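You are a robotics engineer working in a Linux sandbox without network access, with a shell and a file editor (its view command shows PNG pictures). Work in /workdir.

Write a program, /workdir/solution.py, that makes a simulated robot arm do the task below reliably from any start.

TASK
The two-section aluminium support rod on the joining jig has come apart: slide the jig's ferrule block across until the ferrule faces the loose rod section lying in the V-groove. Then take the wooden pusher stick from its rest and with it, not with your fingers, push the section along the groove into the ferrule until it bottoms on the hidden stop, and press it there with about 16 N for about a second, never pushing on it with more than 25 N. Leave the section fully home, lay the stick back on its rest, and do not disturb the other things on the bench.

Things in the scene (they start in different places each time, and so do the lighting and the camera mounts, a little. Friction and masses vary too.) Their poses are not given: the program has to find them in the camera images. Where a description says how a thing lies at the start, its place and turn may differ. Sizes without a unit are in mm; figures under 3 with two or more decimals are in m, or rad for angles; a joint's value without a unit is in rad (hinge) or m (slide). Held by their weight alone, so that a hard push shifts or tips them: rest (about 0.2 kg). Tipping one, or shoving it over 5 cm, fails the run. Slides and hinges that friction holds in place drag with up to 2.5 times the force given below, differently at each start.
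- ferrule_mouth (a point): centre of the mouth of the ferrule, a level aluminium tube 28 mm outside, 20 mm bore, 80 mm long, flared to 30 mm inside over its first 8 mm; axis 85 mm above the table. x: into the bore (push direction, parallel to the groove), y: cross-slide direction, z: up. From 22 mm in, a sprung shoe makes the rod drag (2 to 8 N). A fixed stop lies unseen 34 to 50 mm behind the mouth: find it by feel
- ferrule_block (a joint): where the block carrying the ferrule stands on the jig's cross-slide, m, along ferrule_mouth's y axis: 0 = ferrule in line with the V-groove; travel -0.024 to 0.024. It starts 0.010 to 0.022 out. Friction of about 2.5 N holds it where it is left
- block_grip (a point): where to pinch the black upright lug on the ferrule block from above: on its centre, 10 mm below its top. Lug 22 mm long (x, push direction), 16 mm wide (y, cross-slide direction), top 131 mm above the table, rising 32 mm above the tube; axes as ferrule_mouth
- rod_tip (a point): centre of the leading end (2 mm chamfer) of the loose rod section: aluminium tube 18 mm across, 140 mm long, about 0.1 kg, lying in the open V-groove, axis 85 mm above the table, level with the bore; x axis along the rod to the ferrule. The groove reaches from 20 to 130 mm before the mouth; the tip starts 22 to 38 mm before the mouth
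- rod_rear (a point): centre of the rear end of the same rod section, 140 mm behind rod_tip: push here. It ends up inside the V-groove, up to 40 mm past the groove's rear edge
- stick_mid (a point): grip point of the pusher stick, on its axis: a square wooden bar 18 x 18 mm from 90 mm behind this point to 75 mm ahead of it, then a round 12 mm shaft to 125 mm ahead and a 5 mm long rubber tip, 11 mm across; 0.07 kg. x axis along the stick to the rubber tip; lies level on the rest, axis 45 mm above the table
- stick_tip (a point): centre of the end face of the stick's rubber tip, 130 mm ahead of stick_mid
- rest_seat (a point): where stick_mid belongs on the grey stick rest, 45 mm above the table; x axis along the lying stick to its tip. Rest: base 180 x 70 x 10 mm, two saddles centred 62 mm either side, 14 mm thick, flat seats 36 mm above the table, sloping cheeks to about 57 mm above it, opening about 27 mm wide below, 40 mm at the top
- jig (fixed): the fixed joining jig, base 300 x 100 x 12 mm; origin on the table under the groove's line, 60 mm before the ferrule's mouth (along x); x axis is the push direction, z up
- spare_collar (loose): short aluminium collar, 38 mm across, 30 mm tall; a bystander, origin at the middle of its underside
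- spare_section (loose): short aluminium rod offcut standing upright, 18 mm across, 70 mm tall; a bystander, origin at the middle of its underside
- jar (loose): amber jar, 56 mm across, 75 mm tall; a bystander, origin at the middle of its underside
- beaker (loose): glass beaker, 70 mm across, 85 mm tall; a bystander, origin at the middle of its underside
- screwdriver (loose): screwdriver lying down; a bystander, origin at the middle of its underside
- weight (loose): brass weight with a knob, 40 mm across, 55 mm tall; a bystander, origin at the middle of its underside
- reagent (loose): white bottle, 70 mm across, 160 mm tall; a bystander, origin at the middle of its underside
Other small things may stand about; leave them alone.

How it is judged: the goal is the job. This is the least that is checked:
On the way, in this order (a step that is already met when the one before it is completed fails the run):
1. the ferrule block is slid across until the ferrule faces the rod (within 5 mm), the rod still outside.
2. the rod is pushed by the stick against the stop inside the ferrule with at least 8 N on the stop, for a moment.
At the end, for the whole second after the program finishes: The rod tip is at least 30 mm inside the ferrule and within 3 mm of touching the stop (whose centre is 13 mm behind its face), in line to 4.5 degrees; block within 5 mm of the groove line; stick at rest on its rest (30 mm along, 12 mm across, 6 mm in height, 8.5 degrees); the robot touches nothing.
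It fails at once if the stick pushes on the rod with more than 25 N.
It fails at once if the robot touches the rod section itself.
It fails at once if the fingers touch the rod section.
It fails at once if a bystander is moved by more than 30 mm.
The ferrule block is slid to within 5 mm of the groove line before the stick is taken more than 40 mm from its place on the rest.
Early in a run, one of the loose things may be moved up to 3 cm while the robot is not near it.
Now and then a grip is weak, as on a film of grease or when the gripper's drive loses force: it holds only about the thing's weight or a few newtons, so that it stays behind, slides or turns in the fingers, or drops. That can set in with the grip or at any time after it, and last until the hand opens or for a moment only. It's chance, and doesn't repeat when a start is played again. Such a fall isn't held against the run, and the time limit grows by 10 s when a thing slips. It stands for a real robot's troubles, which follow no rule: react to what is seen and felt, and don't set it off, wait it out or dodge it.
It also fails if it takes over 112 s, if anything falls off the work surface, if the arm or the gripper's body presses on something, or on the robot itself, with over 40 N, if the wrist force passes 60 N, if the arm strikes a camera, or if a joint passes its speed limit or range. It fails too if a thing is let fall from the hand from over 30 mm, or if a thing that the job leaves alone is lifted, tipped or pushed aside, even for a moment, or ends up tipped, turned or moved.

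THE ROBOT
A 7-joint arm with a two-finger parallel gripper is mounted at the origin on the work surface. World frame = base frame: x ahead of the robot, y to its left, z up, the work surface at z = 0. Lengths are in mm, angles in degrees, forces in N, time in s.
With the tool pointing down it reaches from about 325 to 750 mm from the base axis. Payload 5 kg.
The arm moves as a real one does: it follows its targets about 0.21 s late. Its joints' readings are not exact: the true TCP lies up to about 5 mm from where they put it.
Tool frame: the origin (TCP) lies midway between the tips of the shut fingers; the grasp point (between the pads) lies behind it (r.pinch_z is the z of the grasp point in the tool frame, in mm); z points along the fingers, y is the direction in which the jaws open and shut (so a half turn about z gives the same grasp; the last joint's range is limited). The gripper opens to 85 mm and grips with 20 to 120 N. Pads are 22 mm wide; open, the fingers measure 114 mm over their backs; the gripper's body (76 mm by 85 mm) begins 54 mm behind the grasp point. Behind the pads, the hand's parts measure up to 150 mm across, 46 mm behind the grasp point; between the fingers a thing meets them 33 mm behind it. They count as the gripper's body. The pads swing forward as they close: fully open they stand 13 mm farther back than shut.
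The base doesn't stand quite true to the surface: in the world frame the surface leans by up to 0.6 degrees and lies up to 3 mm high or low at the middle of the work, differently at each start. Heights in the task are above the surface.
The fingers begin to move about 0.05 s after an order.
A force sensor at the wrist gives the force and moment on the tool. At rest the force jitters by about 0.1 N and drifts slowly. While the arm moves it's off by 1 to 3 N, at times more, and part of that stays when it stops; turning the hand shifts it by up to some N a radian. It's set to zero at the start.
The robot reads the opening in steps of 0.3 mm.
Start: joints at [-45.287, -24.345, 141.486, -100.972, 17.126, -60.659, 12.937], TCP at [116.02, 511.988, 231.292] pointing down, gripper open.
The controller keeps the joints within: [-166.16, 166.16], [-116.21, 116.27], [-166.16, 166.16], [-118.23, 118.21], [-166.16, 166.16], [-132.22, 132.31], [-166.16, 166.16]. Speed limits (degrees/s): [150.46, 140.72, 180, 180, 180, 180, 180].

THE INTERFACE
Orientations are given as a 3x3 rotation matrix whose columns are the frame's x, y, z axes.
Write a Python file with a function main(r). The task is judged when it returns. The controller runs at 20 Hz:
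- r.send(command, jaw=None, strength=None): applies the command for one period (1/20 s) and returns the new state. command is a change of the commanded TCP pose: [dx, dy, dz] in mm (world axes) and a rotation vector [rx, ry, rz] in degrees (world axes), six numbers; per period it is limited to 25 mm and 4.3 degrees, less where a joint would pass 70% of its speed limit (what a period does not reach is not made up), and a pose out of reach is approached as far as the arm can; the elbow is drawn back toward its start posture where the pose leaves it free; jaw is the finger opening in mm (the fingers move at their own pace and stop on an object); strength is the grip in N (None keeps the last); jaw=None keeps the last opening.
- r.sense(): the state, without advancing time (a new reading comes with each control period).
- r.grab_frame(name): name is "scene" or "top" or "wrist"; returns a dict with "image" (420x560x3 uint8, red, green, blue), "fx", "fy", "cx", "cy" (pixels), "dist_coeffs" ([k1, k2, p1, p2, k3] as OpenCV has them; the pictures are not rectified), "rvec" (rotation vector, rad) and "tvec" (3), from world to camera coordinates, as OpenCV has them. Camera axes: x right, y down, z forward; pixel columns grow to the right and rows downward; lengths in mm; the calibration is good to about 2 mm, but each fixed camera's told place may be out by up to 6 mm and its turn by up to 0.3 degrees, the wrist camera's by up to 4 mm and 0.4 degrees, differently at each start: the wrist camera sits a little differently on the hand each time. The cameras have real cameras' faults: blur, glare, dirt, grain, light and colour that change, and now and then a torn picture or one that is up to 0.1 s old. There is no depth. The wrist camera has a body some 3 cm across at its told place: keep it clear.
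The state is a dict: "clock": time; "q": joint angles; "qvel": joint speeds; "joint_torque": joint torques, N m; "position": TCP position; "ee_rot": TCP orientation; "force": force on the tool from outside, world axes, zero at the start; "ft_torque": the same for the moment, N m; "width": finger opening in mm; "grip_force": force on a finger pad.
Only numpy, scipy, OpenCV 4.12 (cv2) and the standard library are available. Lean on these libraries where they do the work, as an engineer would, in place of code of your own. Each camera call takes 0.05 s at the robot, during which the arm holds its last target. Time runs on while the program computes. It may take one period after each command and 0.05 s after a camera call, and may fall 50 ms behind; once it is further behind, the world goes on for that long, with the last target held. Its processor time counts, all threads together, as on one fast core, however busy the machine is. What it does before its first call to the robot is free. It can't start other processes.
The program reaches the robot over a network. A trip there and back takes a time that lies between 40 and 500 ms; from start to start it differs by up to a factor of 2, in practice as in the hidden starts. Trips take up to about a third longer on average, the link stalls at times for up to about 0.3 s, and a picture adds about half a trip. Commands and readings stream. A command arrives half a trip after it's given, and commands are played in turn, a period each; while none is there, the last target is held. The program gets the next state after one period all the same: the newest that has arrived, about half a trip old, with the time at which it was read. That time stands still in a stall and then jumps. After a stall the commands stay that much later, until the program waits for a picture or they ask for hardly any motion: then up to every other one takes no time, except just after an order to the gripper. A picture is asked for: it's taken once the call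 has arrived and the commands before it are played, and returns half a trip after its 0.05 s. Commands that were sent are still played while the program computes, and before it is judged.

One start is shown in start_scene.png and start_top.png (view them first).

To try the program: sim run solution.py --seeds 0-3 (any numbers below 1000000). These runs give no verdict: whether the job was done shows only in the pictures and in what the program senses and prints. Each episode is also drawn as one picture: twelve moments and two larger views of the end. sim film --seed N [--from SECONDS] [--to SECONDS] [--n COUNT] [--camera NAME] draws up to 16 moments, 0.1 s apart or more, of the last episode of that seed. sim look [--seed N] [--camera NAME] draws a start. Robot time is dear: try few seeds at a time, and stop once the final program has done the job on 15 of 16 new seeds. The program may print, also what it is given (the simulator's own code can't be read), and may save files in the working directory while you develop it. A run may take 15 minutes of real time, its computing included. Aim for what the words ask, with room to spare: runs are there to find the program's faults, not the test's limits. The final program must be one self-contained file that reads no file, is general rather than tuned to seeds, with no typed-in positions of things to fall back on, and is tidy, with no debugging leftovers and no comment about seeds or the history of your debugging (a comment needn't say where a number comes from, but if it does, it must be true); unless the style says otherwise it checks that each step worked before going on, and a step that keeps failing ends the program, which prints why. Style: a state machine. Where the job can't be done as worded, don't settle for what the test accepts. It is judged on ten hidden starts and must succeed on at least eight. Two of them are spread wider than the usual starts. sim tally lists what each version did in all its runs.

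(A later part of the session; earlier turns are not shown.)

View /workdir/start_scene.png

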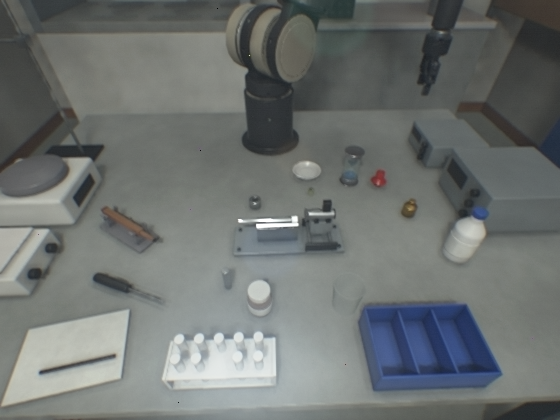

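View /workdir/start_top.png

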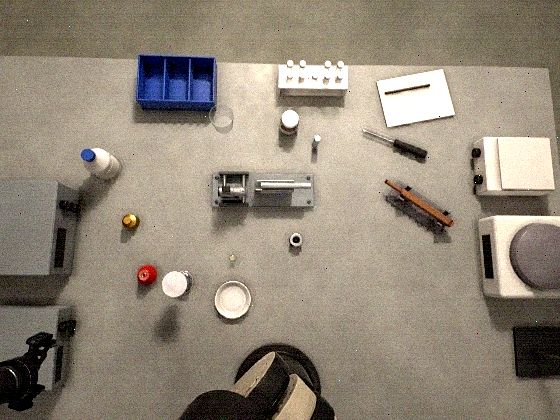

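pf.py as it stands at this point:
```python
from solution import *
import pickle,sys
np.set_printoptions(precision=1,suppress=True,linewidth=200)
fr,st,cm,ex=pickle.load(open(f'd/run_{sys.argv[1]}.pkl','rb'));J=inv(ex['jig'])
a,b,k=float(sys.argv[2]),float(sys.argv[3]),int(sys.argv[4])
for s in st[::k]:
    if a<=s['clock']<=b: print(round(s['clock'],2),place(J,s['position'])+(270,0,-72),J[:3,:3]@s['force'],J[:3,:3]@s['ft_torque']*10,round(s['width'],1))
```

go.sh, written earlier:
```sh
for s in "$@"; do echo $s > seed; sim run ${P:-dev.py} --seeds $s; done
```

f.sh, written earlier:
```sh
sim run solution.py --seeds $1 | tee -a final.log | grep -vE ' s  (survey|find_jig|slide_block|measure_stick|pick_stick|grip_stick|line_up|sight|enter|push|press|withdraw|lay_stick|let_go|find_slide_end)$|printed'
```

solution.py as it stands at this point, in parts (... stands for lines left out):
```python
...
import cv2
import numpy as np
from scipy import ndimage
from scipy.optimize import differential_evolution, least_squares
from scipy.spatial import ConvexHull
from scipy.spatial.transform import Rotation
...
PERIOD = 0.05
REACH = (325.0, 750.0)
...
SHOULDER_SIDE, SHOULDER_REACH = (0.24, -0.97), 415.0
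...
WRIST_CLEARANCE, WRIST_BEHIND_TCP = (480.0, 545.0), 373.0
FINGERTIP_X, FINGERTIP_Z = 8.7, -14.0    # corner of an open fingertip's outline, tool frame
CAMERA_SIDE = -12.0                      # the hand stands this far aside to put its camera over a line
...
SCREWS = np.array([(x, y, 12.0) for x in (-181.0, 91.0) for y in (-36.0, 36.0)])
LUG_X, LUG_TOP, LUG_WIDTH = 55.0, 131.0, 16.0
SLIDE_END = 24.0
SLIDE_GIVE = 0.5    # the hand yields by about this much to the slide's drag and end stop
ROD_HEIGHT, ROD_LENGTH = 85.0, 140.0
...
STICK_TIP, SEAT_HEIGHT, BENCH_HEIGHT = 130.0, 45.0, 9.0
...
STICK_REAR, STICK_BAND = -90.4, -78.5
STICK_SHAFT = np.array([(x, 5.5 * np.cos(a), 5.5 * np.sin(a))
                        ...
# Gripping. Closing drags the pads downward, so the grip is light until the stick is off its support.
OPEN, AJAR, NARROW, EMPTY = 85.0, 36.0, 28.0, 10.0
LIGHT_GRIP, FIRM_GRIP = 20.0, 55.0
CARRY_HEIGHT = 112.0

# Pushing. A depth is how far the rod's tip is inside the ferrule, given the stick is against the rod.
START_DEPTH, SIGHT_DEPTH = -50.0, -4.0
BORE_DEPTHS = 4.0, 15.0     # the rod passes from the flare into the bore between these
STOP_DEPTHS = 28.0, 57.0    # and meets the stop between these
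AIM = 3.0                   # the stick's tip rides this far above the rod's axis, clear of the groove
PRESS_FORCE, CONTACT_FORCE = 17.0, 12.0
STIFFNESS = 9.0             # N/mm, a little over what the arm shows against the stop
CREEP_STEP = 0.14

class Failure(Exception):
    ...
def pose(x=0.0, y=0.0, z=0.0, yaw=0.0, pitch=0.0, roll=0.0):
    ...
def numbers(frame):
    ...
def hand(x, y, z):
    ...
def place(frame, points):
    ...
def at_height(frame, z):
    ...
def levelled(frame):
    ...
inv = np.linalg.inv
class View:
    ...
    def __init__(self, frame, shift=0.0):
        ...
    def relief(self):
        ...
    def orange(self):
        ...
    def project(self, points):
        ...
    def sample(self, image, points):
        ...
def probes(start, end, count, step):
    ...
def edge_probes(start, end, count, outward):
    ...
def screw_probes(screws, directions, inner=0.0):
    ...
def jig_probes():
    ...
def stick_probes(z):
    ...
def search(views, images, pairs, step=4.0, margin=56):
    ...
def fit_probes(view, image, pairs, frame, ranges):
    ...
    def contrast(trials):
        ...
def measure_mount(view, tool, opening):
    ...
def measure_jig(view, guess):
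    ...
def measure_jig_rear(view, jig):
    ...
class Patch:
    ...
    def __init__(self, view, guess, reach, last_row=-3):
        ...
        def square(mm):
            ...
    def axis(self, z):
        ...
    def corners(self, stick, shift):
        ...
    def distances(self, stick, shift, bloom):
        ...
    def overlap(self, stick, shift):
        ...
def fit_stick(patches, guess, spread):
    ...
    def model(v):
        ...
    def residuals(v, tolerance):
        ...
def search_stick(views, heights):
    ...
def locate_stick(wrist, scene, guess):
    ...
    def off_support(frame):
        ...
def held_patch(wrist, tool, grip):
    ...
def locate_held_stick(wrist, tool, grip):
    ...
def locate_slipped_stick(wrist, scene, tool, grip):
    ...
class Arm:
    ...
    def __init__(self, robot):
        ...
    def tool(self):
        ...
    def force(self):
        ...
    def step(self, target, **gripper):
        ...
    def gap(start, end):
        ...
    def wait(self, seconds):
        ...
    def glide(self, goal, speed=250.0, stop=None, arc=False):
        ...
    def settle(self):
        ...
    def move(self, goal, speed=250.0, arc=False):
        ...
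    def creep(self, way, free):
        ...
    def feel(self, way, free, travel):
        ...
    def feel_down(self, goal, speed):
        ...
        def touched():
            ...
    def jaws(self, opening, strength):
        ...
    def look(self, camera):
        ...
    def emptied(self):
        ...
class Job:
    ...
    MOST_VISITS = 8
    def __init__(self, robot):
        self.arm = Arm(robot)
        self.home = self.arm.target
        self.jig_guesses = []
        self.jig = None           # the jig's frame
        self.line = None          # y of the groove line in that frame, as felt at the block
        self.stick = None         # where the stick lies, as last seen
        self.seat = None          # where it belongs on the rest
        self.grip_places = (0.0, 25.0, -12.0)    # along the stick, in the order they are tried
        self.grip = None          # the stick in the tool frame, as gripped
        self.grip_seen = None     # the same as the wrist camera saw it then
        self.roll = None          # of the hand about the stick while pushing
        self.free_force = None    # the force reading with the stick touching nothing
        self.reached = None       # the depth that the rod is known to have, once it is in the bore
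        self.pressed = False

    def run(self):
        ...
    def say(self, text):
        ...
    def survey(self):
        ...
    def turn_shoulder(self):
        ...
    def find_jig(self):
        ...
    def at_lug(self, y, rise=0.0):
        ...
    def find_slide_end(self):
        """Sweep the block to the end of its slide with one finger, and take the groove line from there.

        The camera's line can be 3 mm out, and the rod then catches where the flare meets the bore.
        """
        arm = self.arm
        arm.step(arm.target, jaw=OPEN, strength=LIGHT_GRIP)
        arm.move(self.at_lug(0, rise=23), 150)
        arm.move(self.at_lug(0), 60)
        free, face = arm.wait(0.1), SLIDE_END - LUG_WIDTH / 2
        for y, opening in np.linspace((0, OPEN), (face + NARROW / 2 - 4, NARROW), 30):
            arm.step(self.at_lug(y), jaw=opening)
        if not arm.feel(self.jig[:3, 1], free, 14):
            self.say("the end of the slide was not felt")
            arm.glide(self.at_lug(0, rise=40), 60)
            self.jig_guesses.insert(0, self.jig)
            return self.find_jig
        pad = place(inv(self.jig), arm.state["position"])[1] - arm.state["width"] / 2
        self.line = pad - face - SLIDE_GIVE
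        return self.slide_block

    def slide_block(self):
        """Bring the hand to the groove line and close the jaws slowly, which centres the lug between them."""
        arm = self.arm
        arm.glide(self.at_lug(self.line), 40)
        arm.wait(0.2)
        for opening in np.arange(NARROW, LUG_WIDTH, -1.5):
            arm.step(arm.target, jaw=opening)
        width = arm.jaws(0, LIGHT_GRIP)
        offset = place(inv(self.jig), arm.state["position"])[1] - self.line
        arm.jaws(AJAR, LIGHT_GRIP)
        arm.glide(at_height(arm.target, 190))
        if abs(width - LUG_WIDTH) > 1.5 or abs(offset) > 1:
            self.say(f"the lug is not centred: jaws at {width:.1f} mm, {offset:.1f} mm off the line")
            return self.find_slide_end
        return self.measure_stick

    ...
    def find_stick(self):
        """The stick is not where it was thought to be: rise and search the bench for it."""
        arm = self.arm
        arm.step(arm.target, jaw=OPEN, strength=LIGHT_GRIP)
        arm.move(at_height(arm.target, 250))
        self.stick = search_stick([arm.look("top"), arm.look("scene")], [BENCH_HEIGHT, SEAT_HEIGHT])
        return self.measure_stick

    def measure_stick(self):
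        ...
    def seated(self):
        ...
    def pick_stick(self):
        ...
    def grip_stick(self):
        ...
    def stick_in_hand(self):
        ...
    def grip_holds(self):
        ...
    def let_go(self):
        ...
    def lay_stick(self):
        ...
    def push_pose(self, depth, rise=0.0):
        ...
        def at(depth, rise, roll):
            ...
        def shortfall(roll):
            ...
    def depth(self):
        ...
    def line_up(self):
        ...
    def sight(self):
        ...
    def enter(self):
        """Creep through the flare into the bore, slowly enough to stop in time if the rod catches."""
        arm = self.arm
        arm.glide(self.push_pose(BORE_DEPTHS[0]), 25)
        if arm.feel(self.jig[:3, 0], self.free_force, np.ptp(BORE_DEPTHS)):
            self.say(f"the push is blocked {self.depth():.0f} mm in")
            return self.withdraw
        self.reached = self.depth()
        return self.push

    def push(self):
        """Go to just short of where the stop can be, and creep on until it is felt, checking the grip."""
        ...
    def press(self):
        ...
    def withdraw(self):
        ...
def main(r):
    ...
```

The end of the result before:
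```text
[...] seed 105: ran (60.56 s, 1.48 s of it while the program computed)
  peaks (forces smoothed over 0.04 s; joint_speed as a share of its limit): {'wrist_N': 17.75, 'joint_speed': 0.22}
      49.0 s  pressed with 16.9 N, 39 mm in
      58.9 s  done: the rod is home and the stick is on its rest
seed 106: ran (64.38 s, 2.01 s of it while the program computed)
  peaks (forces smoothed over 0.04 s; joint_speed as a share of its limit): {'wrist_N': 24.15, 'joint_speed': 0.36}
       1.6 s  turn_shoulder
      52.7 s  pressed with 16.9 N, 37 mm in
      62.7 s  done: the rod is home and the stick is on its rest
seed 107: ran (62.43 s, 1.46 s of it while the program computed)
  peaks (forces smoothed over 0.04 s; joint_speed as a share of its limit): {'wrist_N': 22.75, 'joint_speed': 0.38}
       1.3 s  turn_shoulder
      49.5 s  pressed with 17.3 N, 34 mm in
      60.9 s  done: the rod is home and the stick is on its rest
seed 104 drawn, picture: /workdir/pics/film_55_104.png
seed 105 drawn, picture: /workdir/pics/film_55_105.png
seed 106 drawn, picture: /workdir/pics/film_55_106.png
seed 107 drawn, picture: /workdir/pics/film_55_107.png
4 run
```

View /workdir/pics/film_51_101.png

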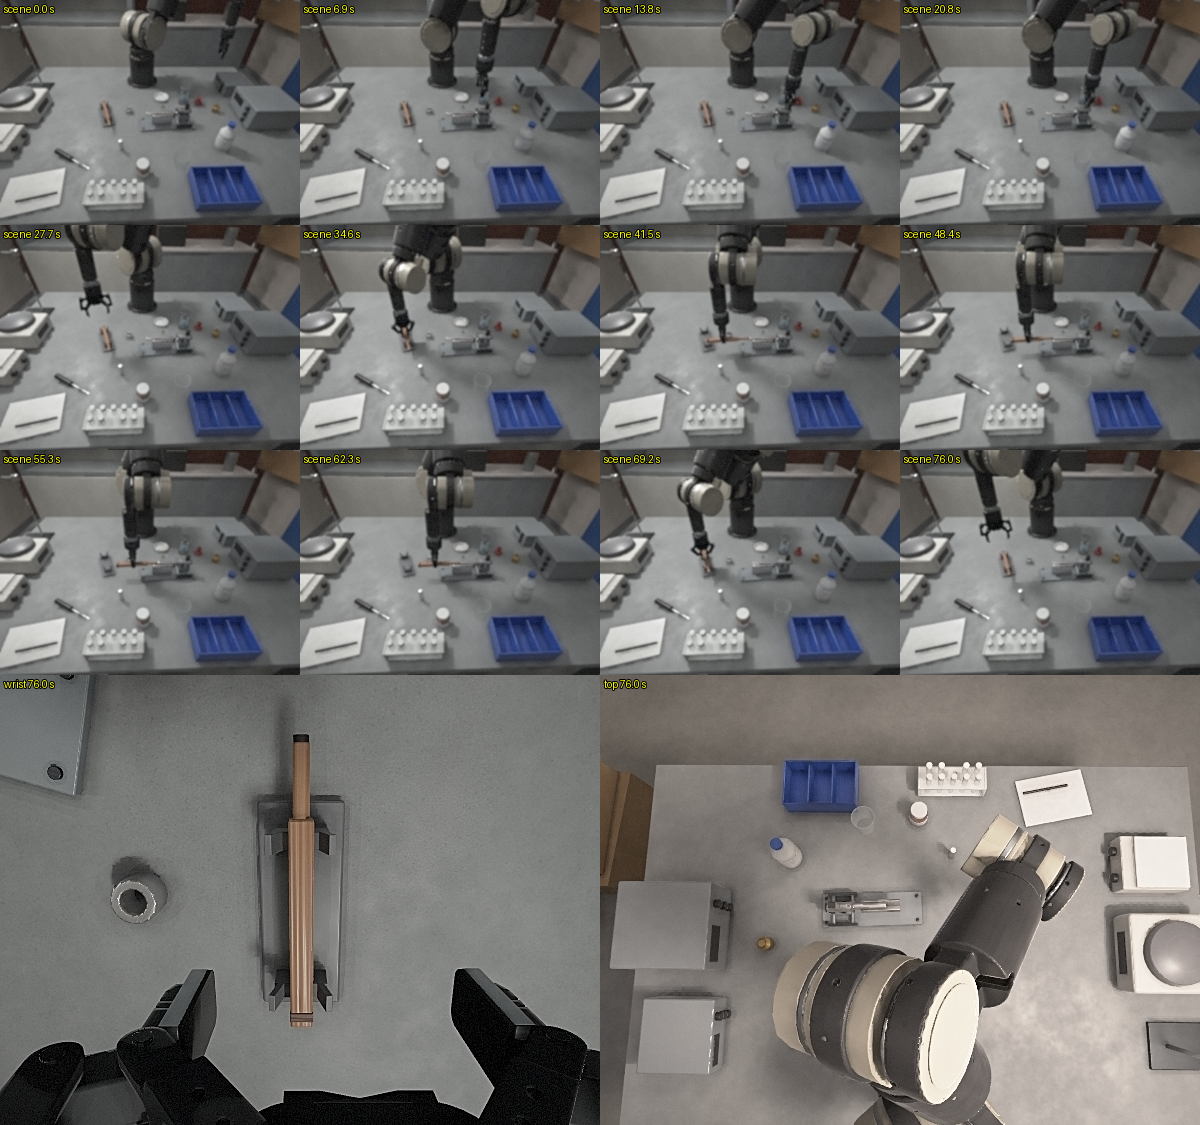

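```bash
cd /workdir && bash f.sh 108-111; grep -A22 "seed 104: ran" final.log
```

```text
seed 108: ran (61.85 s, 1.76 s of it while the program computed)
  peaks (forces smoothed over 0.04 s; joint_speed as a share of its limit): {'wrist_N': 23.59, 'joint_speed': 0.38}
       1.2 s  turn_shoulder
      49.8 s  pressed with 16.8 N, 37 mm in
      60.2 s  done: the rod is home and the stick is on its rest
seed 109: ran (61.78 s, 1.66 s of it while the program computed)
  peaks (forces smoothed over 0.04 s; joint_speed as a share of its limit): {'wrist_N': 19.48, 'joint_speed': 0.2}
      50.1 s  pressed with 17.0 N, 37 mm in
      60.2 s  done: the rod is home and the stick is on its rest
seed 110: stopped at 112.01 s: out of time (112.01 s, 1.99 s of it while the program computed)
  peaks (forces smoothed over 0.04 s; joint_speed as a share of its limit): {'wrist_N': 28.11, 'joint_speed': 0.38}
       1.9 s  turn_shoulder
      39.2 s  the push is blocked 4 mm in
      64.9 s  the push is blocked 4 mm in
      91.0 s  the push is blocked 4 mm in
seed 111: ran (64.79 s, 1.69 s of it while the program computed)
  peaks (forces smoothed over 0.04 s; joint_speed as a share of its limit): {'wrist_N': 21.22, 'joint_speed': 0.25}
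      52.7 s  pressed with 18.4 N, 34 mm in
      63.1 s  done: the rod is home and the stick is on its rest
seed 108 drawn, picture: /workdir/pics/film_59_108.png
seed 109 drawn, picture: /workdir/pics/film_59_109.png
seed 110 drawn, picture: /workdir/pics/film_59_110.png
seed 111 drawn, picture: /workdir/pics/film_59_111.png
4 run
seed 104: ran (75.13 s, 1.82 s of it while the program computed)
  peaks (forces smoothed over 0.04 s; joint_speed as a share of its limit): {'wrist_N': 21.27, 'joint_speed': 0.29}
  printed:
       0.0 s  survey
       1.4 s  find_jig
       7.5 s  find_slide_end
      15.9 s  slide_block
      19.7 s  measure_stick
      24.6 s  pick_stick
      30.8 s  grip_stick
      33.6 s  line_up
      37.6 s  sight
      41.0 s  enter
      46.1 s  push
      55.5 s  press
      58.8 s  pressed with 17.3 N, 45 mm in
      58.8 s  withdraw
      60.1 s  lay_stick
      68.6 s  let_go
      69.6 s  measure_stick
      73.5 s  done: the rod is home and the stick is on its rest
seed 105: ran (60.56 s, 1.48 s of it while the program computed)
  peaks (forces smoothed over 0.04 s; joint_speed as a share of its limit): {'wrist_N': 17.75, 'joint_speed': 0.22}
```

```bash
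cd /workdir && grep -A42 "seed 110: st" final.log; sim film --seed 110 --from 33 --to 41 --n 12 --camera wrist
```

View /workdir/pics/film_59_110.png

```text
seed 110: stopped at 112.01 s: out of time (112.01 s, 1.99 s of it while the program computed)
  peaks (forces smoothed over 0.04 s; joint_speed as a share of its limit): {'wrist_N': 28.11, 'joint_speed': 0.38}
  printed:
       0.0 s  survey
       1.9 s  turn_shoulder
       6.3 s  find_jig
       9.3 s  find_slide_end
      15.0 s  slide_block
      19.0 s  measure_stick
      24.0 s  pick_stick
      28.0 s  grip_stick
      31.2 s  line_up
      35.3 s  sight
      38.4 s  enter
      39.2 s  the push is blocked 4 mm in
      39.2 s  withdraw
      40.5 s  lay_stick
      45.9 s  let_go
      46.9 s  measure_stick
      49.9 s  pick_stick
      54.0 s  grip_stick
      57.2 s  line_up
      61.0 s  sight
      64.0 s  enter
      64.9 s  the push is blocked 4 mm in
      64.9 s  withdraw
      66.2 s  lay_stick
      71.7 s  let_go
      72.7 s  measure_stick
      75.7 s  pick_stick
      80.0 s  grip_stick
      83.1 s  line_up
      87.2 s  sight
      90.1 s  enter
      91.0 s  the push is blocked 4 mm in
      91.0 s  withdraw
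      92.3 s  lay_stick
      98.2 s  let_go
      99.3 s  measure_stick
     102.4 s  pick_stick
     106.5 s  grip_stick
     109.6 s  line_up
seed 111: ran (64.79 s, 1.69 s of it while the program computed)
picture: /workdir/pics/part_5_110.png
```

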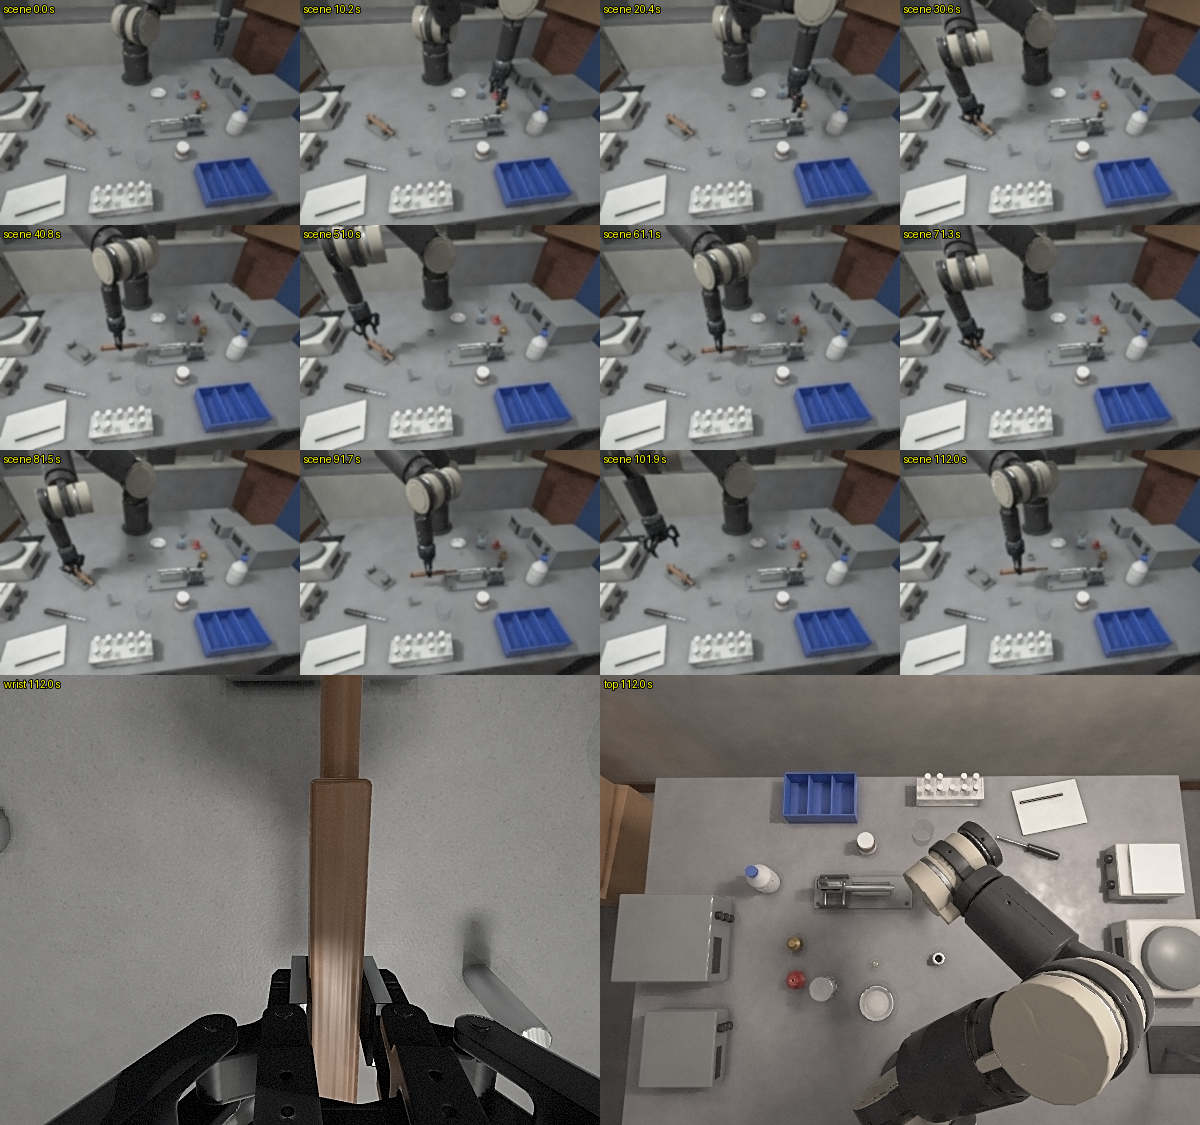

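```bash
cd /workdir && python3 - <<'E'
s=open('solution.py').read()
def rep(a,b):
    global s
    assert s.count(a)==1,(s.count(a),a)
    s=s.replace(a,b)
def between(a,b,new):
    global s
    i=s.index(a);j=s.index(b,i);s=s[:i]+new+s[j:]
between('        if not arm.feel(self.jig[:3, 1], free, 14):','    def slide_block','''        arm.settle()    # the knock of the finger on the lug must not be taken for the end
        felt = arm.feel(self.jig[:3, 1], free, 12)
        held = (free - arm.wait(0.2)) @ self.jig[:3, 1] > CONTACT_FORCE - 2
        pad = place(inv(self.jig), arm.state["position"])[1] - arm.state["width"] / 2
        self.line = pad - face - SLIDE_GIVE
        if felt and held and abs(self.line) < 7:
            return self.slide_block
        self.say("the end of the slide was not felt where it should be")
        arm.glide(arm.target @ pose(y=4))
        arm.glide(at_height(arm.target, 190))
        self.jig_guesses.insert(0, self.jig)
        return self.find_jig

''')
rep('''        arm.step(arm.target, jaw=OPEN, strength=LIGHT_GRIP)
        arm.move(self.at_lug(0, rise=23), 150)''','''        arm.step(arm.target, jaw=OPEN, strength=LIGHT_GRIP)
        arm.move(self.at_lug(0, rise=23), 150)''')
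rep('BORE_DEPTHS = 4.0, 15.0','BORE_DEPTHS = 2.0, 15.0')
rep('''            self.say(f"the push is blocked {self.depth():.0f} mm in")
            return self.withdraw
''','''            self.say(f"the push is blocked {self.depth():.0f} mm in")
            arm.glide(self.push_pose(SIGHT_DEPTH))
            if self.blocked:
                raise Failure("the rod does not go into the bore")
            self.blocked = True
            return self.withdraw
''')
rep('''        self.pressed = False
''','''        self.blocked = False      # whether a push has already been blocked
        self.pressed = False
''')
open('solution.py','w').write(s)
E
python3 -c "
import os;os.chdir('/workdir')
from solution import *
print((hand(0,0,0)@pose(y=4))[:3,3])"
bash go.sh 110; python3 pf.py 110 12 22 2 | cut -c1-50;  python3 - <<'E'
import pickle,numpy as np
fr,st,cm,ex=pickle.load(open('/workdir/d/run_110.pkl','rb'))
print([(round(s['clock'],1),round(float(np.linalg.norm(s['force'])))) for s in st if np.linalg.norm(s['force'])>18])
E
```

```text
[ 0.0000000e+00 -4.0000000e+00  4.8985872e-16]
seed 110: ran (76.34 s, 1.97 s of it while the program computed)
  peaks (forces smoothed over 0.04 s; joint_speed as a share of its limit): {'wrist_N': 20.66, 'joint_speed': 0.35}
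  printed:
       0.0 s  survey
       1.8 s  turn_shoulder
       6.6 s  find_jig
       9.7 s  find_slide_end
      21.1 s  slide_block
    line 1.94 jig [567.97 219.5    1.27  89.52] w 28.028000000000002
      24.9 s  measure_stick
      30.2 s  pick_stick
      34.2 s  grip_stick
      37.3 s  line_up
       slip [-0.2  -1.04] -3.2
      41.4 s  sight
      44.5 s  enter
      50.9 s  push
       slip [-0.97 -1.33] -3.5
       slip [-0.46 -0.99] -3.6
      62.3 s  press
      63.6 s  pressed with 16.0 N, 48 mm in
      63.6 s  withdraw
      64.9 s  lay_stick
       slip [-0.24  0.14] -1.1
      70.8 s  let_go
      71.7 s  measure_stick
      74.7 s  done: the rod is home and the stick is on its rest
    mount [ 1.59 -0.06  1.24] lag 0.6958500000000001 q4 -110.66066653800402
seed 110 drawn, picture: /workdir/pics/film_60_110.png
1 run
12.02 [328.5   3.2  64.3] [ 0.4 -0.3  0.1] [-0.1  
12.1 [328.5   3.2  64.3] [ 0.2 -0.3  0.1] [0.1 0.1
12.22 [328.6   3.3  64.3] [ 0.3 -0.2  0.1] [0.1 0.
12.3 [328.6   3.3  64.3] [ 0.2 -0.3  0.1] [0.1 0.2
12.41 [328.7   3.2  64. ] [0. 0. 0.] [-0.1  0.1  0
12.51 [329.    2.8  63. ] [ 0.6 -0.2  0.2] [0.  0.
12.62 [328.7   2.6  59.2] [ 0.5 -0.8  0.6] [0.1 0.
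12.7 [328.6   3.   54.5] [ 0.6 -0.4  0.1] [0.1 0.1
12.8 [328.6   3.5  48.6] [-0.1 -0.9 -0.1] [0.  0.1
12.92 [328.7   4.   43.3] [ 0.4 -0.5 -0.1] [-0.   
12.99 [328.7   4.1  41.7] [ 0.4 -0.4 -0.5] [ 0.1  
13.11 [328.8   3.7  41.3] [ 0.3 -0.3  0.1] [0.1 0.
13.21 [328.7   3.3  41.5] [ 0.6 -0.2  0.2] [0.  0.
13.31 [328.5   3.   41.6] [ 0.5 -0.2 -0. ] [ 0.1  
13.4 [328.4   2.9  41.6] [ 0.2 -0.3 -0.1] [ 0.   0
13.51 [328.4   3.2  41.3] [ 0.5 -0.3  0.1] [0.1 0.
13.61 [328.4   3.5  41.1] [ 0.4 -0.3  0.2] [ 0.   
13.71 [328.5   3.6  41. ] [ 0.2 -0.3  0. ] [ 0.1  
13.81 [328.5   3.5  41.1] [ 0.2 -0.3  0. ] [-0.   
13.92 [328.6   3.4  41.2] [ 0.3 -0.2 -0.1] [0.  0.
14.01 [328.9   3.5  41.3] [ 0.3 -0.6 -0.2] [ 0.   
14.11 [329.2   5.   41.2] [ 0.2 -0.4 -0.1] [0.1 0.
14.13 [329.2   5.5  41.2] [ 0.3 -0.2 -0.5] [0.1 0.
14.31 [329.5   8.6  41.5] [ 0.2 -0.3 -0.2] [ 0.1  
14.41 [329.   10.1  41.6] [ 0.1  0.2 -0.1] [ 0.1 -
14.51 [328.5  11.4  41.6] [ 0.1 -0.3  0.2] [-0.1  
14.61 [328.4  12.9  41.2] [ 0.2 -0.5 -0. ] [ 0.   
14.71 [328.2  14.7  40.9] [ 0.7 -0.3  0. ] [0.1 0.
14.81 [328.1  16.4  40.9] [ 0.5 -0.2 -0.1] [ 0.1  
14.91 [328.4  18.2  41.2] [ 0.4  0.1 -0. ] [-0.1  
15.01 [328.5  19.9  41.3] [ 0.7  0.2 -0.1] [-0.2  
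15.09 [328.5  21.4  41.3] [0.6 0.2 0. ] [-0.1  0.3
15.2 [328.5  23.4  41.3] [ 0.4 -0.2 -0. ] [0.  0.2
15.31 [328.6  25.4  41.2] [0.3 0.3 0.3] [-0.1  0.2
15.38 [328.6  26.   41.4] [ 1.1 -6.5 -2.4] [-11.6 
15.52 [328.5  27.8  41.5] [ 2.2 -6.6 -6.2] [-11.4 
15.61 [328.5  28.3  41.6] [ 1.8 -6.6 -6.5] [-11.3 
15.71 [328.5  28.5  41.5] [ 0.7 -6.7 -2.6] [-11.7 
15.78 [328.5  28.6  41.6] [ 0.5 -6.5 -2.5] [-11.8 
15.92 [328.6  28.7  41.6] [ 0.4 -6.5 -3.3] [-11.6 
16.02 [328.6  28.8  41.6] [-0.2 -6.5 -4.4] [-11.5 
16.11 [328.6  28.8  41.6] [-0.4 -6.7 -5.8] [-11.5 
16.18 [328.6  28.9  41.6] [-0.5 -6.7 -6.4] [-11.5 
16.29 [328.6  29.   41.6] [-0.5 -6.7 -4.2] [-11.6 
16.42 [328.6  29.3  41.5] [-0.6 -6.8  0.5] [-12.2 
16.52 [328.6  29.5  41.5] [-0.4 -6.8  3.1] [-12.6 
16.59 [328.6  29.7  41.5] [-0.3 -6.5  2.1] [-12.4 
16.71 [328.5  29.9  41.5] [ 0.3 -6.7  0.6] [-12.2 
16.8 [328.6  30.   41.5] [ 0.  -6.7  0.9] [-12.1  
16.9 [328.6  30.1  41.5] [-0.2 -6.6  0.5] [-12.2  
17.01 [328.6  30.2  41.5] [ 0.  -6.5  2.2] [-12.3 
17.1 [328.6  30.3  41.5] [-0.5 -6.6  3. ] [-12.5  
17.21 [328.6  30.5  41.5] [-0.2 -6.6  1.8] [-12.3 
17.32 [328.5  30.8  41.5] [-0.  -6.7  0.9] [-12.2 
17.4 [328.6  30.9  41.5] [-0.  -6.6  0.2] [-12.1  
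17.51 [328.5  31.1  41.5] [ 0.3 -6.8 -0. ] [-12.1 
17.61 [328.5  31.1  41.5] [ 0.1 -6.7  0. ] [-11.9 
17.71 [328.5  31.2  41.5] [ 0.1 -6.7  0.8] [-12.1 
17.81 [328.6  31.3  41.5] [-0.3 -6.6  2. ] [-12.5 
17.91 [328.5  31.5  41.5] [ 0.  -6.5  1.2] [-12.3 
18.01 [328.5  31.7  41.5] [ 0.4 -6.5  0.2] [-12.2 
18.12 [328.5  31.9  41.5] [ 0.6 -6.6 -0.8] [-12.1 
18.21 [328.5  32.   41.5] [ 0.6 -6.6 -1.4] [-11.9 
18.32 [328.5  32.1  41.5] [ 0.5 -6.5 -0.9] [-12.  
18.42 [328.5  32.2  41.5] [ 0.2 -6.5 -0.5] [-12.  
18.51 [328.5  32.3  41.5] [-0.1 -6.5  0.6] [-12.3 
18.62 [328.5  32.4  41.5] [ 0.3 -6.7  0.3] [-12.3 
18.71 [328.5  32.7  41.5] [ 0.4 -6.6  0. ] [-12.1 
18.81 [328.6  32.9  41.5] [ 0.4 -6.8 -0.6] [-12.2 
18.92 [328.6  33.2  41.5] [ 0.6 -6.8 -1.4] [-11.9 
19.01 [328.5  33.3  41.5] [ 0.5 -6.6 -1.7] [-11.8 
19.11 [328.5  33.4  41.5] [ 0.6 -6.7 -1.3] [-11.8 
19.21 [328.5  33.4  41.5] [ 0.6 -6.7 -0.7] [-11.9 
19.29 [328.5  33.5  41.5] [ 0.2 -6.6  0.4] [-12.2 
19.42 [328.6  33.7  41.5] [ 0.4 -6.6  0.1] [-12.2 
19.51 [328.6  34.   41.5] [ 0.5 -6.7 -0.8] [-11.9 
19.61 [328.5  34.3  41.5] [ 0.5 -6.5 -1.2] [-11.9 
19.71 [328.5  34.4  41.5] [ 0.6 -6.6 -1.8] [-11.8 
19.82 [328.5  34.6  41.5] [ 0.5 -6.5 -1.5] [-12.  
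19.91 [328.5  34.6  41.5] [ 0.6 -6.4 -0.9] [-12.  
20.01 [328.6  34.7  41.5] [ 0.2 -6.5  0.4] [-12.1 
20.11 [328.5  34.8  41.5] [ 0.3 -6.6 -0.1] [-12.3 
20.2 [328.5  35.1  41.5] [ 0.5 -6.6 -0.5] [-12.1  
20.32 [328.6  35.4  41.5] [ 0.6 -6.4 -0.8] [-12.  
20.41 [328.5  35.6  41.5] [ 0.8 -7.8 -2. ] [-14.3 
20.5 [328.5  35.6  41.5] [ 1.  -8.8 -3.4] [-15.7  
20.62 [328.6  35.6  41.5] [ 0.8 -9.5 -3.4] [-17.  
20.71 [328.5  35.6  41.5] [  0.6 -10.8  -2.4] [-19
20.81 [328.5  35.7  41.5] [  0.6 -11.9  -3.8] [-21
20.91 [328.6  35.7  41.5] [  0.8 -13.4  -4.9] [-24
21.0 [328.6  35.7  41.5] [  1.  -15.1  -6. ] [-27.
21.11 [328.6  35.8  41.6] [  1.3 -16.8  -7.9] [-30
21.19 [328.6  35.8  41.6] [  1.6 -17.7  -8.8] [-31
21.32 [328.6  35.8  41.6] [  1.5 -18.4  -9.1] [-33
21.4 [328.6  35.8  41.6] [  1.5 -18.6  -9.7] [-33.
21.51 [328.6  35.8  41.6] [  1.5 -18.3  -9.9] [-33
21.61 [328.5  35.5  41.7] [ 2.6 -5.2 -5.2] [-9.4 -
21.69 [328.   34.8  41.8] [ 0.2  0.1 -0.4] [0.2 0.
21.82 [328.5  31.4  42. ] [0.2 0.1 0.4] [-0. -0.  
21.92 [328.8  28.4  41.5] [ 0.5  0.  -0.2] [-0.   
[(21.1, 19), (21.2, 20), (21.2, 20), (21.2, 20), (21.3, 21), (21.4, 21), (21.4, 21), (21.5, 21), (21.5, 21), (23.2, 19)]
```

```bash
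cd /workdir && mv final.log final_a.log && bash f.sh 112-115 | grep -v drawn
```

```text
seed 112: ran (67.04 s, 1.51 s of it while the program computed)
  peaks (forces smoothed over 0.04 s; joint_speed as a share of its limit): {'wrist_N': 19.22, 'joint_speed': 0.37}
       1.3 s  turn_shoulder
      55.1 s  pressed with 16.8 N, 44 mm in
      65.5 s  done: the rod is home and the stick is on its rest
seed 113: ran (68.47 s, 1.57 s of it while the program computed)
  peaks (forces smoothed over 0.04 s; joint_speed as a share of its limit): {'wrist_N': 17.37, 'joint_speed': 0.22}
      56.7 s  pressed with 17.4 N, 50 mm in
      66.9 s  done: the rod is home and the stick is on its rest
seed 114: ran (66.12 s, 1.68 s of it while the program computed)
  peaks (forces smoothed over 0.04 s; joint_speed as a share of its limit): {'wrist_N': 20.51, 'joint_speed': 0.22}
      54.0 s  pressed with 16.7 N, 47 mm in
      64.5 s  done: the rod is home and the stick is on its rest
seed 115: stopped at 20.64 s: the force at the wrist passed 60 N (20.64 s, 1.12 s of it while the program computed)
  peaks (forces smoothed over 0.04 s; joint_speed as a share of its limit): {'wrist_N': 61.76, 'joint_speed': 0.38}
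       1.6 s  turn_shoulder
4 run
```

```bash
cd /workdir && grep -A10 "seed 115: st" final.log; ls -t pics | head -3; sim film --seed 115 --from 17.5 --to 20.6 --n 12 --camera wrist
```

View /workdir/pics/film_64_115.png

```text
seed 115: stopped at 20.64 s: the force at the wrist passed 60 N (20.64 s, 1.12 s of it while the program computed)
  peaks (forces smoothed over 0.04 s; joint_speed as a share of its limit): {'wrist_N': 61.76, 'joint_speed': 0.38}
  printed:
       0.0 s  survey
       1.6 s  turn_shoulder
       6.1 s  find_jig
      10.0 s  find_slide_end
      19.8 s  slide_block
seed 112 drawn, picture: /workdir/pics/film_64_112.png
seed 113 drawn, picture: /workdir/pics/film_64_113.png
seed 114 drawn, picture: /workdir/pics/film_64_114.png
film_64_115.png
film_64_114.png
film_64_113.png
picture: /workdir/pics/part_6_115.png
```

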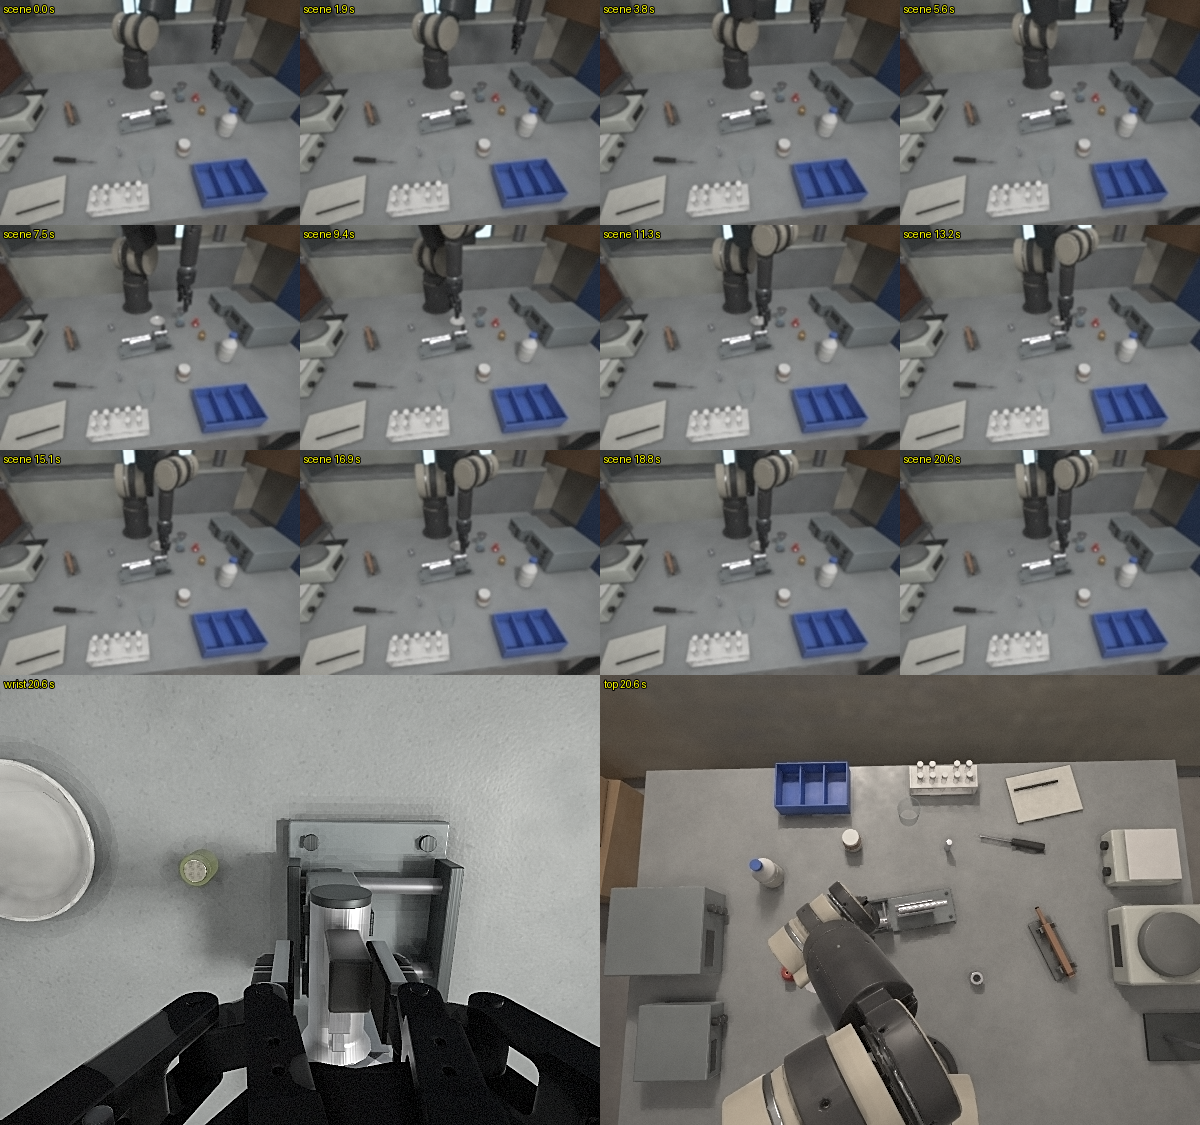

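```bash
cd /workdir && cat > devs.py <<'E'
import sys; sys.path.insert(0,'/workdir')
import numpy as np, solution, dev
class J(solution.Job):
    def slide_block(s):
        s.arm.robot.save({'mount':s.arm.mount_error,'jig':s.jig,'seat':None})
        s.arm.wait(.05)
        o=s.arm.step
        def st(*a,**k):
            o(*a,**k);x=s.arm.state;print(round(x['clock'],2),solution.place(solution.inv(s.jig),x['position']),solution.place(solution.inv(s.jig),s.arm.target[:3,3]),s.arm.force@s.jig[:3,:3],np.array(x['q']))
        s.arm.step=st
        return super().slide_block()
    def measure_stick(s): return None
solution.Job=J
main=dev.main
E
P=devs.py bash go.sh 115 | head -60; python3 - <<'E'
import os;os.chdir('/workdir')
import pickle,numpy as np
from solution import *
np.set_printoptions(precision=1,suppress=True,linewidth=200)
fr,st,cm,ex=pickle.load(open('d/run_115.pkl','rb'));J=inv(ex['jig'])
for s in st[::5]:
    if 8<s['clock']<20.5: print(round(s['clock'],2),place(J,s['position']),J[:3,:3]@s['force'],np.array(s['q']),np.array(s['joint_torque']))
E
```

```text
seed 115: stopped at 20.69 s: the force at the wrist passed 60 N (20.69 s, 1.13 s of it while the program computed)
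  peaks (forces smoothed over 0.04 s; joint_speed as a share of its limit): {'wrist_N': 60.59, 'joint_speed': 0.38}
  printed:
       0.0 s  survey
       1.7 s  turn_shoulder
       6.2 s  find_jig
      10.0 s  find_slide_end
      19.9 s  slide_block
    line -0.61 jig [467.28  76.88   1.78  98.56] w 28.028000000000002
    19.97 [ 55.42  29.94 113.62] [ 55.58  30.73 113.48] [ -4.08 -18.35 -12.01] [   0.26   22.25   29.97 -117.93  -15.99  -43.45  -58.51]
    20.0 [ 55.42  29.94 113.62] [ 55.57  30.27 113.47] [ -4.01 -18.42 -11.84] [   0.27   22.25   29.97 -117.93  -15.99  -43.44  -58.52]
    20.06 [ 55.42  29.94 113.62] [ 55.56  29.54 113.46] [ -3.86 -18.47 -11.52] [   0.27   22.25   29.96 -117.93  -15.98  -43.44  -58.52]
    20.11 [ 55.43  29.95 113.61] [ 55.54  28.56 113.44] [ -3.87 -18.52 -11.51] [   0.27   22.25   29.96 -117.93  -15.98  -43.44  -58.52]
    20.15 [ 55.43  29.93 113.62] [ 55.52  27.36 113.42] [ -3.62 -18.59 -11.52] [   0.28   22.25   29.95 -117.93  -15.98  -43.43  -58.53]
    20.2 [ 55.43  29.94 113.61] [ 55.49  25.97 113.4 ] [ -3.6  -18.55 -11.64] [   0.28   22.25   29.95 -117.93  -15.97  -43.43  -58.53]
    20.26 [ 55.41  29.93 113.62] [ 55.46  24.41 113.38] [ -3.5  -18.63 -11.48] [   0.28   22.25   29.95 -117.93  -15.97  -43.43  -58.53]
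    20.32 [ 55.42  29.93 113.62] [ 55.43  22.72 113.35] [ -3.54 -18.6  -11.52] [   0.27   22.25   29.95 -117.93  -15.98  -43.43  -58.53]
    20.37 [ 55.42  29.94 113.61] [ 55.4   20.92 113.33] [ -3.47 -18.62 -11.56] [   0.28   22.25   29.95 -117.93  -15.97  -43.43  -58.53]
    20.4 [ 55.43  29.94 113.61] [ 55.36  19.04 113.3 ] [ -3.58 -18.59 -10.84] [   0.28   22.25   29.95 -117.93  -15.97  -43.43  -58.53]
    20.47 [ 55.42  29.97 113.5 ] [ 55.33  17.11 113.27] [ -3.2  -22.94   4.89] [   0.28   22.27   29.95 -117.93  -15.98  -43.43  -58.53]
    20.51 [ 55.37  29.93 113.36] [ 55.29  15.14 113.24] [  3.06 -23.66  23.49] [   0.28   22.29   29.95 -117.93  -16.02  -43.43  -58.54]
    20.56 [ 55.28  29.98 113.07] [ 55.25  13.18 113.21] [  4.09 -27.56  28.15] [   0.28   22.34   29.97 -117.93  -16.08  -43.44  -58.55]
    mount [-2.31  0.17 -4.72] lag 0.6166499999999999 q4 -117.93457120509136
seed 115 drawn, picture: /workdir/pics/film_65_115.png
1 run
8.03 [ 19.  -22.9 221.9] [-1.1 -0.2 -0. ] [ -53.4   22.4   99.2 -116.   -23.7  -69.4  -42.4] [  68.4 -106.7  -24.3   26.5    1.1    2.1   -0.2]
8.28 [ -5.3 -13.5 215.8] [-0.8  0.   0. ] [ -54.3   18.4   94.6 -117.7  -20.7  -65.5  -49.7] [10.2 52.8 28.4 23.  -0.5  0.8 -0.1]
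8.52 [ -3.  -12.1 213.8] [-0.4  0.2  0.2] [ -53.8   18.    93.5 -117.8  -20.   -64.7  -51.3] [  1.  -38.6   4.5  20.8   0.1   1.4  -0.2]
8.78 [ -2.9 -11.5 212.6] [-0.8  0.  -0.2] [ -53.8   18.1   93.3 -117.8  -19.9  -64.6  -51.5] [  8.1 -53.1   4.7  20.6   0.2   1.5  -0.1]
9.03 [ -3.4 -11.7 213.4] [-0.4 -0.4  0. ] [ -53.7   17.9   93.3 -117.8  -19.9  -64.6  -51.5] [  6.9 -39.8   4.2  20.5   0.3   1.6  -0.1]
10.32 [ -3.4 -11.7 213.3] [-0.5 -0.3  0. ] [ -53.7   17.9   93.2 -117.8  -19.9  -64.6  -51.5] [  7.3 -35.3   4.2  20.1   0.4   1.7  -0.1]
10.57 [ -3.2 -11.7 213. ] [-0.4 -0.2  0.6] [ -53.6   17.9   93.1 -117.8  -19.8  -64.5  -51.6] [ 51.8 -57.3 -19.4  20.1   0.5   2.4  -0.3]
10.81 [  0.9 -10.6 203.3] [-1.  -0.4  0.1] [ -48.6   17.4   86.2 -117.9  -19.5  -62.3  -52.7] [ 99.6 -36.1 -24.1  19.8   0.1   2.3  -0.1]
11.06 [ 21.   -7.6 181.5] [-0.5 -0.1  0.1] [ -35.8   17.6   71.6 -117.9  -19.8  -57.9  -53.4] [ 2.6  1.6  7.5 17.1 -3.4  1.6  0.1]
11.32 [ 44.1  -2.5 153.7] [-0.4  0.  -0.4] [ -23.6   19.8   59.  -117.9  -21.1  -53.4  -52.2] [-46.9 -63.7  20.6  15.9  -3.1   1.1   0.1]
11.55 [ 55.6   0.6 138.5] [-0.4 -0.1 -0.3] [ -18.1   21.4   53.6 -117.9  -21.9  -51.2  -51.2] [-56.9 -89.1  19.8  14.3  -3.1   0.9   0.2]
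11.81 [ 54.4  -0.6 136.9] [-0.3 -0.2  0. ] [ -17.5   21.5   52.7 -117.9  -22.1  -50.7  -50.9] [  3.  -61.9   2.1  11.9  -3.1   1.5   0.2]
12.03 [ 54.1  -0.8 136.8] [-0.3 -0.1  0.2] [ -17.4   21.5   52.6 -117.9  -22.1  -50.7  -50.8] [  8.5 -52.1   1.    9.9  -3.1   1.6   0.2]
12.31 [ 55.2  -0.5 136.4] [-0.4 -0.1  0.3] [ -17.3   21.6   52.6 -117.9  -22.1  -50.7  -50.8] [  6.1 -54.4   0.7   7.5  -3.1   1.5   0.1]
12.53 [ 55.3  -0.4 136.3] [-0.5 -0.1  0.2] [ -17.3   21.6   52.6 -117.9  -22.1  -50.7  -50.8] [  7.5 -54.3   0.7   5.5  -3.1   1.6   0.1]
12.82 [ 55.2  -0.5 136.2] [-0.5 -0.1  0.2] [ -17.2   21.6   52.5 -117.9  -22.2  -50.7  -50.8] [ 18.6 -44.1  -5.3   3.   -3.2   2.    0.2]
13.06 [ 54.5  -1.  130.5] [-0.4 -0.3  0.5] [ -16.    22.2   50.7 -117.9  -22.6  -49.7  -50.8] [ 24.9 -29.8  -4.7  -0.   -3.2   1.9   0.2]
13.32 [ 56.3   0.4 116.7] [-0.3 -0.4  0.2] [ -13.3   23.8   47.5 -117.9  -23.5  -48.   -50.8] [-15.2 -86.7   8.7  -3.9  -2.9   1.2   0.1]
13.54 [ 56.   -0.1 113.4] [-0.2 -0.2  0.5] [ -12.6   24.2   46.6 -117.9  -23.7  -47.4  -50.7] [  1.8 -74.2   1.6  -6.8  -3.    1.4   0.1]
13.82 [ 54.8  -0.8 113.8] [-0.1  0.   0. ] [ -12.6   24.2   46.5 -117.9  -23.8  -47.3  -50.7] [  8.8 -62.5   0.4 -10.3  -3.1   1.5   0.1]
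14.05 [ 55.1  -0.7 113.7] [-0.1 -0.1  0.1] [ -12.6   24.2   46.4 -117.9  -23.8  -47.3  -50.7] [  6.6 -56.1   0.2 -13.3  -3.1   1.5   0.2]
14.31 [ 55.3  -0.5 113.3] [-0.1 -0.   0.1] [ -12.6   24.2   46.4 -117.9  -23.8  -47.3  -50.7] [  7.6 -59.3  -0.  -16.5  -3.    1.5   0.2]
14.55 [ 54.7   1.4 112.7] [ 0.1 -0.3 -0. ] [ -11.9   24.1   45.4 -117.9  -23.4  -47.1  -51.2] [ 21.6 -82.7  -3.2 -20.2   0.7   1.7  -0.1]
14.81 [ 55.7   5.4 113.5] [-0.  -0.4  0.2] [ -10.    23.7   43.1 -117.9  -22.2  -46.5  -52.3] [  6.2 -63.6  -1.8 -24.9   0.6   1.6  -0.1]
15.07 [ 55.4  10.  113.4] [-0.2 -0.5  0. ] [  -8.2   23.3   40.7 -117.9  -21.1  -45.9  -53.5] [  9.2 -70.1  -1.5 -30.2   0.7   1.6  -0.2]
15.32 [ 55.4  14.4 113.4] [-0.1 -0.4  0.2] [  -6.4   23.    38.4 -117.9  -19.9  -45.3  -54.6] [  8.4 -68.5  -2.1 -36.1   0.7   1.6  -0.2]
15.56 [ 55.5  18.6 113.5] [-0.  -0.1  0.4] [  -4.7   22.8   36.2 -117.9  -18.9  -44.8  -55.6] [  8.5 -67.9  -2.4 -42.2   0.6   1.6  -0.1]
15.81 [ 55.5  22.7 113.6] [-0.2 -4.5  3.8] [  -2.9   22.6   33.9 -117.9  -17.8  -44.3  -56.7] [ -0.6 -62.4   1.7 -48.1   1.3   0.1  -0.1]
16.06 [ 55.6  24.8 113.6] [-1.9 -4.5  3.8] [  -2.1   22.5   33.  -117.9  -17.4  -44.2  -57.1] [  3.9 -65.   -0.4 -52.1   1.8   0.7  -0.2]
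16.31 [ 55.6  24.9 113.5] [ 2.3 -4.4  3.4] [  -2.1   22.5   32.9 -117.9  -17.3  -44.1  -57.2] [  7.2 -65.6  -4.1 -58.8   1.1  -0.2  -0.1]
16.54 [ 55.6  24.9 113.5] [ 2.5 -4.4  4. ] [  -2.1   22.5   32.9 -117.9  -17.3  -44.1  -57.2] [  6.  -66.3  -4.1 -64.9   1.1  -0.7  -0.2]
16.8 [ 55.6  24.9 113.5] [ 3.2 -4.4  3.3] [  -2.1   22.5   32.9 -117.9  -17.3  -44.1  -57.2] [  6.2 -66.8  -4.4 -71.8   0.9  -1.1  -0.1]
17.06 [ 55.6  24.9 113.5] [ 3.5 -4.3  1.5] [  -2.1   22.5   32.9 -117.9  -17.3  -44.1  -57.2] [  5.9 -67.2  -4.5 -77.8   0.7  -1.5  -0.2]
17.29 [ 55.5  25.1 113.5] [ 3.8 -4.4  1.2] [  -2.    22.5   32.8 -117.9  -17.3  -44.1  -57.2] [  8.5 -67.7  -5.8 -77.9   0.8  -0.9  -0.1]
17.57 [ 55.4  26.  113.5] [ 2.8 -4.5  0.2] [  -1.7   22.4   32.5 -117.9  -17.1  -44.1  -57.4] [  6.2 -67.6  -4.7 -77.9   0.8  -0.3  -0.1]
17.79 [ 55.4  26.6 113.5] [ 2.7 -4.6 -0.1] [  -1.5   22.4   32.2 -117.9  -17.   -44.   -57.5] [  5.4 -67.5  -4.2 -77.9   0.8  -0.3  -0.2]
18.07 [ 55.4  26.9 113.5] [ 2.2 -4.5 -0.4] [  -1.3   22.4   32.  -117.9  -16.9  -44.   -57.6] [  9.1 -68.5  -5.4 -83.2   0.9  -0.1  -0.1]
18.31 [ 55.4  27.5 113.5] [ 2.  -4.4 -2.7] [  -1.1   22.4   31.7 -117.9  -16.7  -43.9  -57.7] [  6.7 -68.7  -4.4 -88.6   0.9  -0.   -0. ]
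18.57 [ 55.4  28.1 113.5] [ 0.4 -4.4 -4.6] [  -0.8   22.4   31.4 -117.9  -16.6  -43.8  -57.9] [  4.2 -68.7  -2.6 -95.7   0.9   0.2  -0.1]
18.82 [ 55.4  28.4 113.5] [ 1.3 -4.3 -3.8] [  -0.7   22.3   31.2 -117.9  -16.5  -43.8  -58. ] [   8.8  -69.3   -4.4 -102.6    0.9    0.1   -0.1]
19.05 [ 55.4  29.1 113.5] [-0.1 -4.4 -4.7] [  -0.5   22.3   30.9 -117.9  -16.3  -43.7  -58.1] [   7.5  -69.6   -3.4 -109.1    1.1    0.3   -0.2]
19.3 [ 55.4  29.5 113.6] [-1.4 -4.5 -4.5] [  -0.3   22.3   30.6 -117.9  -16.2  -43.7  -58.2] [   8.3  -69.    -3.3 -112.2    1.4    0.7   -0.2]
19.57 [ 55.4  29.8 113.6] [-1.8 -9.  -6.1] [  -0.1   22.3   30.4 -117.9  -16.1  -43.6  -58.3] [   8.5  -68.8   -2.9 -112.3    2.1   -0.6   -0.2]
19.79 [ 55.4  29.9 113.6] [ -3.2 -15.8 -10.1] [   0.2   22.3   30.1 -117.9  -16.   -43.5  -58.5] [   7.9  -68.7   -1.7 -112.4    3.3   -2.5   -0.2]
20.06 [ 55.4  29.9 113.6] [ -3.9 -18.5 -11.5] [   0.3   22.3   30.  -117.9  -16.   -43.4  -58.5] [   9.6  -69.1   -2.3 -112.4    3.8   -3.1   -0.2]
20.32 [ 55.4  29.9 113.6] [ -3.5 -18.6 -11.5] [   0.3   22.3   30.  -117.9  -16.   -43.4  -58.5] [   8.8  -64.3   -2.2 -110.     3.5   -3.6   -0.1]
```

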